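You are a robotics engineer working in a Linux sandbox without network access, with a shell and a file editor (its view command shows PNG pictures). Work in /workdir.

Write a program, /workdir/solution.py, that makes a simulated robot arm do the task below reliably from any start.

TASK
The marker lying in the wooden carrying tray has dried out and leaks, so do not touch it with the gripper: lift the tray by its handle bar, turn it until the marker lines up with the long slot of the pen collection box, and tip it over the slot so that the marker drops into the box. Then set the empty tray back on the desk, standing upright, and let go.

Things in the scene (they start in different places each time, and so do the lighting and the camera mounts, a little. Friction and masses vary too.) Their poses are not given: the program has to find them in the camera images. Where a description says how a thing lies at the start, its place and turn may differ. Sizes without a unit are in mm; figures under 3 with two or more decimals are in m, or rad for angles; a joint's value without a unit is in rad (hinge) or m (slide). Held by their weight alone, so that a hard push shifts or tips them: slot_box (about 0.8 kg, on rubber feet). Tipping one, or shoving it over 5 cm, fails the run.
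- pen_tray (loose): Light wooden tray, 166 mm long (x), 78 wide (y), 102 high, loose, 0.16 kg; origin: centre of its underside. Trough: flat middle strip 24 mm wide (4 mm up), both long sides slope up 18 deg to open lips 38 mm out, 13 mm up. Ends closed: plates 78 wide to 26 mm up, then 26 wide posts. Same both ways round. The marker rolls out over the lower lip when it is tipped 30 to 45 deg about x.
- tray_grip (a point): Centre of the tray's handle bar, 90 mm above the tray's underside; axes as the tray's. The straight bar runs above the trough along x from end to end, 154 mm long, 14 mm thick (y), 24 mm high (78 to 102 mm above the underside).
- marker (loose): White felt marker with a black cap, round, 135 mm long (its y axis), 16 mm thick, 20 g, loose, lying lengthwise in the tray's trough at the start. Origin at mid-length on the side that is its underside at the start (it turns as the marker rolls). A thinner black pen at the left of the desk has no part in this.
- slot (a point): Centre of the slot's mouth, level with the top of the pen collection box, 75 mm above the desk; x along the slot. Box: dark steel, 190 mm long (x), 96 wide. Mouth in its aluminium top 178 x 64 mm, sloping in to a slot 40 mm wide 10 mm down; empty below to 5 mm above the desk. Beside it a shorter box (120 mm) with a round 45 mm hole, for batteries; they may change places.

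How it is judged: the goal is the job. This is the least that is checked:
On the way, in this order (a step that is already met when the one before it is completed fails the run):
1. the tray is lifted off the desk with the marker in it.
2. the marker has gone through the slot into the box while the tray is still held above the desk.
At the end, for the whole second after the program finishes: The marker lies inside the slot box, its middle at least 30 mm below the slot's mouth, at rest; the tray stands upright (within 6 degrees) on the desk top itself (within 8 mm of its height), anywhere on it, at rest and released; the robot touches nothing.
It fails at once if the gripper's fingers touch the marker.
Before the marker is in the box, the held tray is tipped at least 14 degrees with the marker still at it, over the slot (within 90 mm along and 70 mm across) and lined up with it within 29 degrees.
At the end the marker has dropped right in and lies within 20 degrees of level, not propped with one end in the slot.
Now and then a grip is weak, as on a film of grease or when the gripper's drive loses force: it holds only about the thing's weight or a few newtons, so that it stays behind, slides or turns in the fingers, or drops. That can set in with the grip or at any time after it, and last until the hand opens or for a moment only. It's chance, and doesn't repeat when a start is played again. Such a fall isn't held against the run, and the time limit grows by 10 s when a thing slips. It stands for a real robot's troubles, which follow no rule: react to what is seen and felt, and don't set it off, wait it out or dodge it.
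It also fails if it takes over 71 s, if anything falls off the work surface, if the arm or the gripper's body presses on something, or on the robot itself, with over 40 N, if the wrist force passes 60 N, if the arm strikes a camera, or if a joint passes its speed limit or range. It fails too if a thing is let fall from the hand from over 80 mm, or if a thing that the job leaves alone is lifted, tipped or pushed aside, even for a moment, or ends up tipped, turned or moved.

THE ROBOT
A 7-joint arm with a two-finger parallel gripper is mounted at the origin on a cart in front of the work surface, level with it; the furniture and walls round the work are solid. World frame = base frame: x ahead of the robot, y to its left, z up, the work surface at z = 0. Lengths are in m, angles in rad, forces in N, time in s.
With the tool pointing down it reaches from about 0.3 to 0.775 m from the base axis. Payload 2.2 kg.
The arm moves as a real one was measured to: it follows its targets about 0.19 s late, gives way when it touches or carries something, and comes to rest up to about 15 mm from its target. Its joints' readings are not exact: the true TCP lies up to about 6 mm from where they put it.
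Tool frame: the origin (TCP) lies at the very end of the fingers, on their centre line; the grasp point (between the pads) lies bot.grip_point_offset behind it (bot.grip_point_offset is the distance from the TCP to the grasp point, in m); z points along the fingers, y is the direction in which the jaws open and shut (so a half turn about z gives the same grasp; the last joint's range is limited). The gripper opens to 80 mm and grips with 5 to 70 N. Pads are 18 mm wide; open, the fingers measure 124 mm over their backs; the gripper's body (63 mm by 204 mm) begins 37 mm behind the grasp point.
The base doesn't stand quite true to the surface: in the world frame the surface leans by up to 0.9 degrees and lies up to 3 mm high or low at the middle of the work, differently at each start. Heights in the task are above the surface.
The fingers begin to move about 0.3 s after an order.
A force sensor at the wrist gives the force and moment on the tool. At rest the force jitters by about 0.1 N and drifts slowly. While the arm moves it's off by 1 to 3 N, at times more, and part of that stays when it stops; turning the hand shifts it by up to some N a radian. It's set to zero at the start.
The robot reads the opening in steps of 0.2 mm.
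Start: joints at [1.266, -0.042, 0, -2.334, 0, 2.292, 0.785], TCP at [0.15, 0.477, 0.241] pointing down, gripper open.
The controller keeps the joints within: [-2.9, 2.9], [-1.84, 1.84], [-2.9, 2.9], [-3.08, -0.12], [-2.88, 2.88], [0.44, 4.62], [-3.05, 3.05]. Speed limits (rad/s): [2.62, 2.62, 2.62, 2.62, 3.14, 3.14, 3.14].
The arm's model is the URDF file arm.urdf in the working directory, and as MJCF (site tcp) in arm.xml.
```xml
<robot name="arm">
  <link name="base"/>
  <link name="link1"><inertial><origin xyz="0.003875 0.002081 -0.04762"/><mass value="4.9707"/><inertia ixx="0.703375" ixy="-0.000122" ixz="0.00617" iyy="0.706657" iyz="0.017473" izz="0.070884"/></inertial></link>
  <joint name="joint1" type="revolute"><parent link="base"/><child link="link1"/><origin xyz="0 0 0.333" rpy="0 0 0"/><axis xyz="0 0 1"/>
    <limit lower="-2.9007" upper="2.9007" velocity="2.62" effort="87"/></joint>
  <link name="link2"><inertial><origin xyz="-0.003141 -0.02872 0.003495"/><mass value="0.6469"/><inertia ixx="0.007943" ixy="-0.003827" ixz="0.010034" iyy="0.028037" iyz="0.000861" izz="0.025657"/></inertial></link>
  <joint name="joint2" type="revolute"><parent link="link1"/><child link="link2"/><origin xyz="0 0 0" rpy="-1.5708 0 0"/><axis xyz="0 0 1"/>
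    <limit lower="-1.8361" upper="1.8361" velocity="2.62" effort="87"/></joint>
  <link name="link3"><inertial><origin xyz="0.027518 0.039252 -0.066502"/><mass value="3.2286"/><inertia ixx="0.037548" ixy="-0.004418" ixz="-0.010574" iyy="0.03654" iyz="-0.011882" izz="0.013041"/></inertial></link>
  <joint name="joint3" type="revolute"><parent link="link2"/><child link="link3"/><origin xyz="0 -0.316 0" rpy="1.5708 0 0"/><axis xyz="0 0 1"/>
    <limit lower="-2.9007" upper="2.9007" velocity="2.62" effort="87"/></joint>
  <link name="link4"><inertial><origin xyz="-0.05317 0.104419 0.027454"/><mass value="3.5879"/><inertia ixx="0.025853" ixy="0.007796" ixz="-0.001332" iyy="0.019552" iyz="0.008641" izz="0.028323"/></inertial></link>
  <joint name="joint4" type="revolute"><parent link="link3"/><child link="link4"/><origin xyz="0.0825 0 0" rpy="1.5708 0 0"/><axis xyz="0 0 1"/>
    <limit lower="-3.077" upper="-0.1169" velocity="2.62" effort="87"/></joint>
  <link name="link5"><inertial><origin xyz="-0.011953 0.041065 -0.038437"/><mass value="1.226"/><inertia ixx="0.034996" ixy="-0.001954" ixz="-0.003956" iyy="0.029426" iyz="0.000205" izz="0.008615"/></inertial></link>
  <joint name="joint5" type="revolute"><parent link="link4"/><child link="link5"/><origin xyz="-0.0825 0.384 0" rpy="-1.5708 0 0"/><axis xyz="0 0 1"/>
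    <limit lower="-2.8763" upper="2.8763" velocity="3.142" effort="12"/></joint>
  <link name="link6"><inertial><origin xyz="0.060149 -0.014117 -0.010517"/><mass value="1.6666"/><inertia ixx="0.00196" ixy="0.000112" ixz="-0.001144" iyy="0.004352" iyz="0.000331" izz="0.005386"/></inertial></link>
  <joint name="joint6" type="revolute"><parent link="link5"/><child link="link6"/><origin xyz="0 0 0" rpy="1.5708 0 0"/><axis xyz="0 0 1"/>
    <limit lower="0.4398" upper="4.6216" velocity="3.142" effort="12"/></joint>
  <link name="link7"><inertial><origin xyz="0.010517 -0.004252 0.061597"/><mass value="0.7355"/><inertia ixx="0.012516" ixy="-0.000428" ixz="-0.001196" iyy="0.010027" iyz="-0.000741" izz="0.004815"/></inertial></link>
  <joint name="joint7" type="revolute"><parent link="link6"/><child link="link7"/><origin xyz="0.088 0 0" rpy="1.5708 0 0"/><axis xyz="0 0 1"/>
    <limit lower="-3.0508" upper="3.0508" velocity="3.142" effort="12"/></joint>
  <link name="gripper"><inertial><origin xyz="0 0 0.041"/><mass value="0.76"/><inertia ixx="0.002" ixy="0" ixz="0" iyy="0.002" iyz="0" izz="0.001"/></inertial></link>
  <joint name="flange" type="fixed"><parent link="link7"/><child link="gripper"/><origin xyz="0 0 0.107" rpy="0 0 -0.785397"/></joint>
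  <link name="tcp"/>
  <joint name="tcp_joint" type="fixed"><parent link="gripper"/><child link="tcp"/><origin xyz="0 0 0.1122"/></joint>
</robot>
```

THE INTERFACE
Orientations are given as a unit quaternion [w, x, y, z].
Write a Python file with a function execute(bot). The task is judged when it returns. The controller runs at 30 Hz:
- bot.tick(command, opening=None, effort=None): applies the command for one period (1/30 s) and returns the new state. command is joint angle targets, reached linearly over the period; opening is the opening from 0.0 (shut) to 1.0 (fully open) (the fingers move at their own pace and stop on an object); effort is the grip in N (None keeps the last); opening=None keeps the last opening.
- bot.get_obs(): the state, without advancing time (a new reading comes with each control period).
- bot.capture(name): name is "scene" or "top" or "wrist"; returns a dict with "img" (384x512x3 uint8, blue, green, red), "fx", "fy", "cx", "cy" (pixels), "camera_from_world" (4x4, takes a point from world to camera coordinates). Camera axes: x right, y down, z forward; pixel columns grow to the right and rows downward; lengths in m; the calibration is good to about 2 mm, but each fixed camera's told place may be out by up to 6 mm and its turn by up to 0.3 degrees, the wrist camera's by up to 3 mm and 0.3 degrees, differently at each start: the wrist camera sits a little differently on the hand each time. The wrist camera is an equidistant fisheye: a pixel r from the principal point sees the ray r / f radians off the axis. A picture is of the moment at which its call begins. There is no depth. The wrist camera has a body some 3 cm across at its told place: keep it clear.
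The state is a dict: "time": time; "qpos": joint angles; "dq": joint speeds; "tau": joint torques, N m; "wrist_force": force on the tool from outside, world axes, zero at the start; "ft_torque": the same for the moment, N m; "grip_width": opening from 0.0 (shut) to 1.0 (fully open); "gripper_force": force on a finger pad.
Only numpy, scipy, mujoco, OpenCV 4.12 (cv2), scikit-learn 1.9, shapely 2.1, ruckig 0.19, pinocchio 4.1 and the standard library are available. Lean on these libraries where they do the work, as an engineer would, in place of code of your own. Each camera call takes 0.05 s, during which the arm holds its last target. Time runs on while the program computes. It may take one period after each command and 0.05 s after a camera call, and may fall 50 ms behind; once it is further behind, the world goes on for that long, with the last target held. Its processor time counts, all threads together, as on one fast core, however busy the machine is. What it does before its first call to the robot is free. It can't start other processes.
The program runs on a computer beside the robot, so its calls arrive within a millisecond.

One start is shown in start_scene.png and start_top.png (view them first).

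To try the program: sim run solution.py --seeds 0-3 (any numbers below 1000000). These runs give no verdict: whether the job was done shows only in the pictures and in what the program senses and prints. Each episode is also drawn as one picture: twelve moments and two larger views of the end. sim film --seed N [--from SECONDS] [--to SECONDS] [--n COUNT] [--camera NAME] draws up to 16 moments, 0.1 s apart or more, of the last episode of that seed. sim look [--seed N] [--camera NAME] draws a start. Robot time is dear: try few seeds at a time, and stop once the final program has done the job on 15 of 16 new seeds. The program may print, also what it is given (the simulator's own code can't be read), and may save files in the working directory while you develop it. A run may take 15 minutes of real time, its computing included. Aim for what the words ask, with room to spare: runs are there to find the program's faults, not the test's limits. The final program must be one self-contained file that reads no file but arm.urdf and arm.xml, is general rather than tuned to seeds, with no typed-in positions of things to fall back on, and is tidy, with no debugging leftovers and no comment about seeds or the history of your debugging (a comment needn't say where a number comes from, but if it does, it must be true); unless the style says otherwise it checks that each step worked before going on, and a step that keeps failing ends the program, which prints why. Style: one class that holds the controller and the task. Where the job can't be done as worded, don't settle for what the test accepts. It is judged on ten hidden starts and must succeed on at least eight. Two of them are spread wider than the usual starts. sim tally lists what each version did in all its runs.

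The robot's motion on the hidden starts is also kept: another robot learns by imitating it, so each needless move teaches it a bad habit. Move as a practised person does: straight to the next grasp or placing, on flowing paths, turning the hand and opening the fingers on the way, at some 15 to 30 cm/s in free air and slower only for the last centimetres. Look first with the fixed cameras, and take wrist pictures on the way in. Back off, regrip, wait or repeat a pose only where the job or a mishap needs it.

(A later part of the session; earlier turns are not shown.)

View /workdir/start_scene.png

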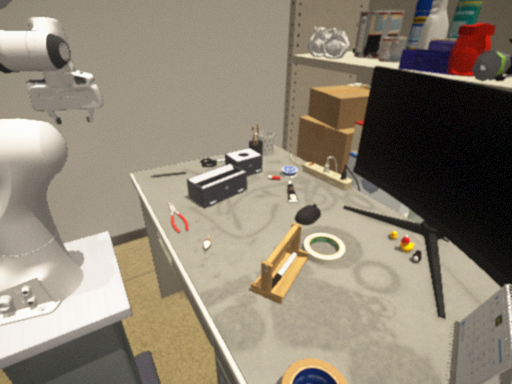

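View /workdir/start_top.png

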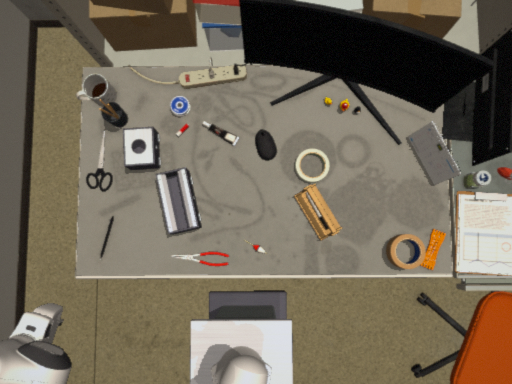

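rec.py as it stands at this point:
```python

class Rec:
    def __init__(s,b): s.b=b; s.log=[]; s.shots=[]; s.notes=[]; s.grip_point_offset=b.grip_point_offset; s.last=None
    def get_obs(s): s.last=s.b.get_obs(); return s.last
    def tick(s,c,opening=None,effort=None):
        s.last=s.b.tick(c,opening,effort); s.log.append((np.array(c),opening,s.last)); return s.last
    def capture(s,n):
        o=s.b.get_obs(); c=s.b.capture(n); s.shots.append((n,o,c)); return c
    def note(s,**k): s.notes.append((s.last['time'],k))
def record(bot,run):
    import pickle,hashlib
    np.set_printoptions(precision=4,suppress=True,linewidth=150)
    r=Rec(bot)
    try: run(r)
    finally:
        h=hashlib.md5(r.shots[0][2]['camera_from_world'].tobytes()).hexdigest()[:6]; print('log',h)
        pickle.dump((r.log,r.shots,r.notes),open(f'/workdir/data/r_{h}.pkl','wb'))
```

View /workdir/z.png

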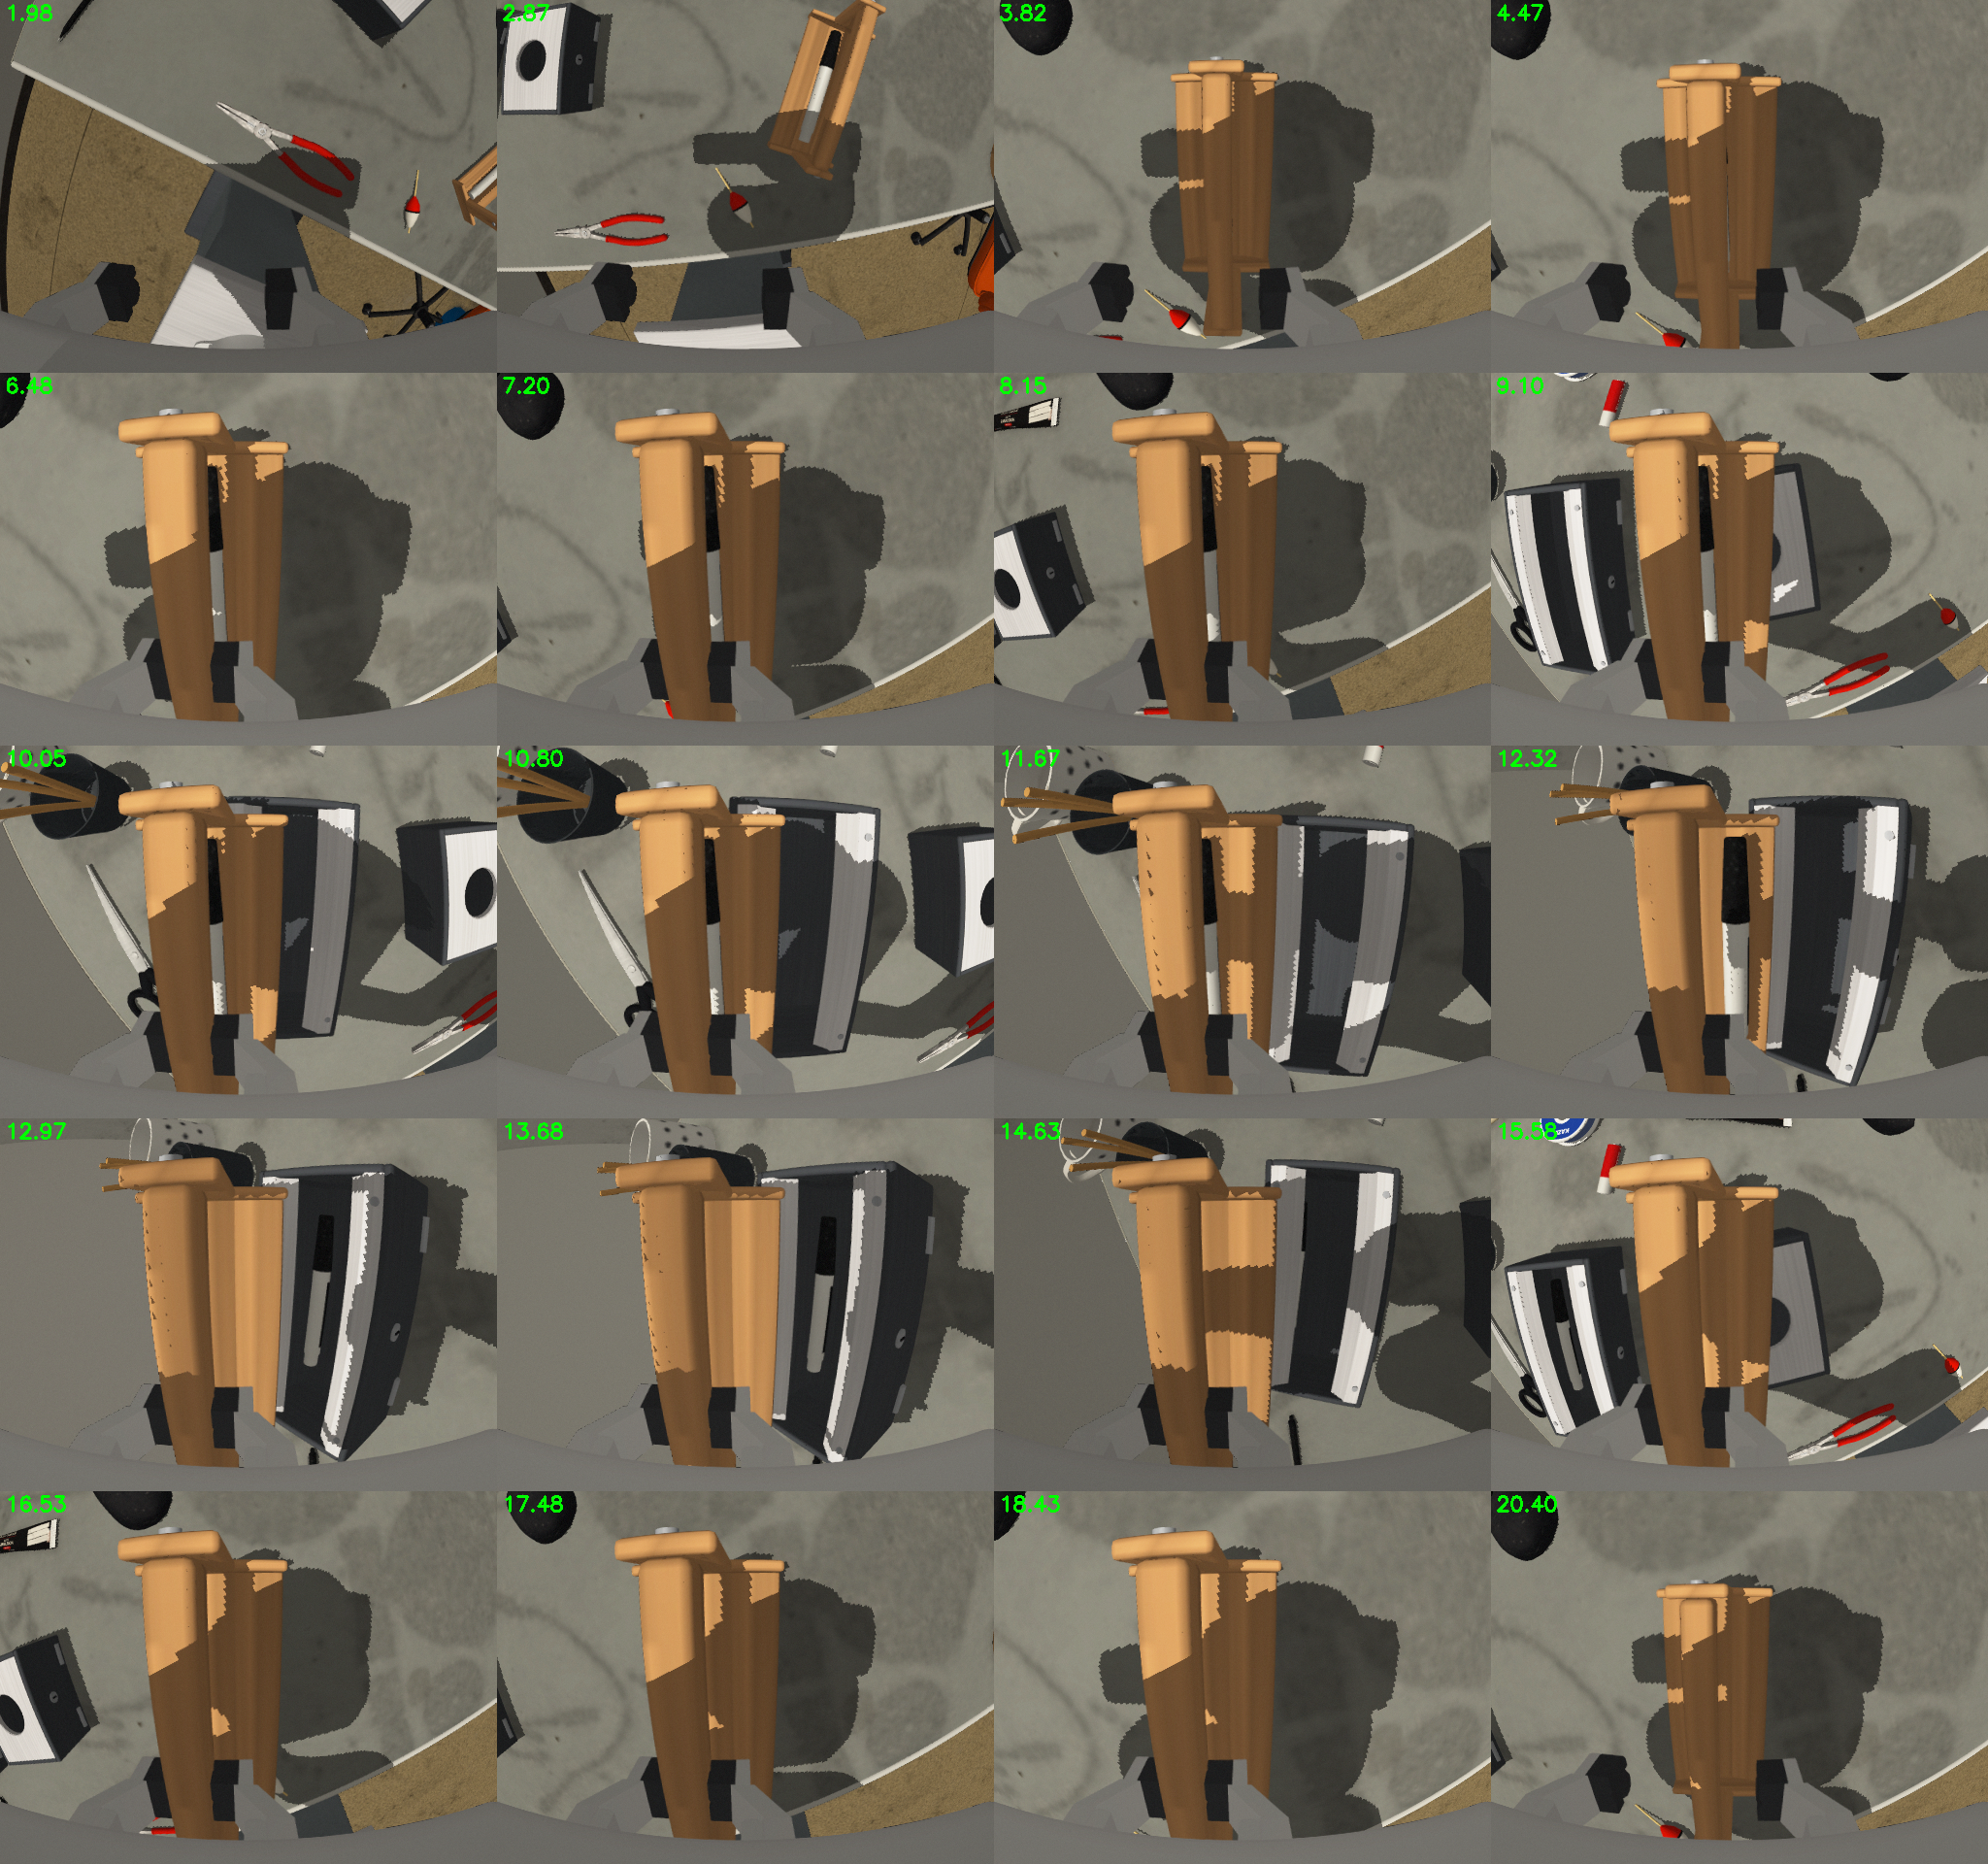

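```bash
cd /workdir; cat > a2.py <<'E'
import pickle,sys,numpy as np,cv2
from scipy.signal import savgol_filter
np.set_printoptions(precision=4,suppress=True,linewidth=200)
for h in sys.argv[1:]:
    log,shots,notes=pickle.load(open(f'data/r_{h}.pkl','rb'))
    t=np.array([l[2]['time'] for l in log]);c=np.array([l[0] for l in log]);q=np.array([l[2]['qpos'] for l in log]);dq=np.array([l[2]['dq'] for l in log])
    tt=np.arange(0.1,t[-1],1/120)
    tc=np.sort(np.r_[t,t[1:]-1/30+1e-6]); 
    im=np.full((1400,1800,3),255,np.uint8)
    for j in range(7):
        cc=np.interp(tt,tc,np.repeat(c[:,j],2)[:-1]); Q=np.interp(tt,t,q[:,j]); V=savgol_filter(Q,25,2,deriv=1,delta=1/120); A=savgol_filter(Q,49,2,deriv=2,delta=1/120)
        best=None
        for d in np.arange(0,0.22,0.01):
            e=np.interp(tt-d,tt,cc)-Q; m=np.abs(V)>0.03
            X=np.c_[V,np.sign(V),A,np.ones(len(V))][m]; w=np.linalg.lstsq(X,e[m],rcond=None)[0]; r=np.std(X@w-e[m])
            if best is None or r<best[0]: best=(r,d,w)
            if abs(d-0.1)<1e-6: w1=w
        print(j,f'rms {best[0]:.4f} d {best[1]:.2f}',best[2],'d=.1:',w1)
        e=np.interp(tt-0.17,tt,cc)-Q; x=tt*85
        cv2.line(im,(0,100+200*j),(1800,100+200*j),(0,0,0))
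        cv2.polylines(im,[np.c_[x,100+200*j-e*2500].astype(np.int32)],False,(0,0,255));cv2.polylines(im,[np.c_[x,100+200*j-V*100].astype(np.int32)],False,(255,0,0))
    cv2.imwrite('z2.png',im)
E
python3 a2.py 37ecb9 9c269c
```

View /workdir/z2.png

```text
0 rms 0.0081 d 0.03 [ 0.1248  0.0192  0.0118 -0.0032] d=.1: [ 0.0581  0.0185  0.0024 -0.003 ]
1 rms 0.0070 d 0.09 [ 0.1398  0.0169  0.0129 -0.0073] d=.1: [ 0.1313  0.0166  0.0115 -0.0073]
2 rms 0.0090 d 0.03 [0.1061 0.0163 0.0265 0.0074] d=.1: [0.0448 0.0156 0.0177 0.0074]
3 rms 0.0078 d 0.21 [ 0.0274  0.0176 -0.0125  0.0018] d=.1: [ 0.1443  0.0168 -0.0006  0.0017]
4 rms 0.0049 d 0.09 [ 0.0896  0.0192 -0.0004  0.0035] d=.1: [ 0.0795  0.0192 -0.0014  0.0035]
5 rms 0.0059 d 0.03 [ 0.1374  0.0236  0.0115 -0.0067] d=.1: [ 0.0799  0.0213  0.0015 -0.0068]
6 rms 0.0063 d 0.11 [0.0786 0.0184 0.0011 0.0018] d=.1: [0.0886 0.0184 0.0019 0.0018]
0 rms 0.0108 d 0.03 [ 0.1577  0.0142  0.0139 -0.0023] d=.1: [ 0.0926  0.0126  0.0036 -0.0025]
1 rms 0.0098 d 0.11 [ 0.1407  0.015   0.008  -0.0083] d=.1: [ 0.1493  0.0153  0.0097 -0.0082]
2 rms 0.0096 d 0.12 [ 0.0996  0.005  -0.0007  0.0106] d=.1: [0.1198 0.0049 0.0015 0.0106]
3 rms 0.0142 d 0.17 [ 0.1025  0.0072 -0.0102  0.0038] d=.1: [ 0.175   0.0069 -0.0003  0.004 ]
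4 rms 0.0060 d 0.12 [ 0.0549  0.0213 -0.004   0.0055] d=.1: [ 0.0755  0.0213 -0.0022  0.0054]
5 rms 0.0095 d 0.11 [ 0.0766  0.0252 -0.0004 -0.0045] d=.1: [ 0.0866  0.0252  0.0007 -0.0044]
6 rms 0.0123 d 0.21 [-0.0028  0.0123 -0.0056  0.0039] d=.1: [0.1095 0.0123 0.0021 0.0039]
```

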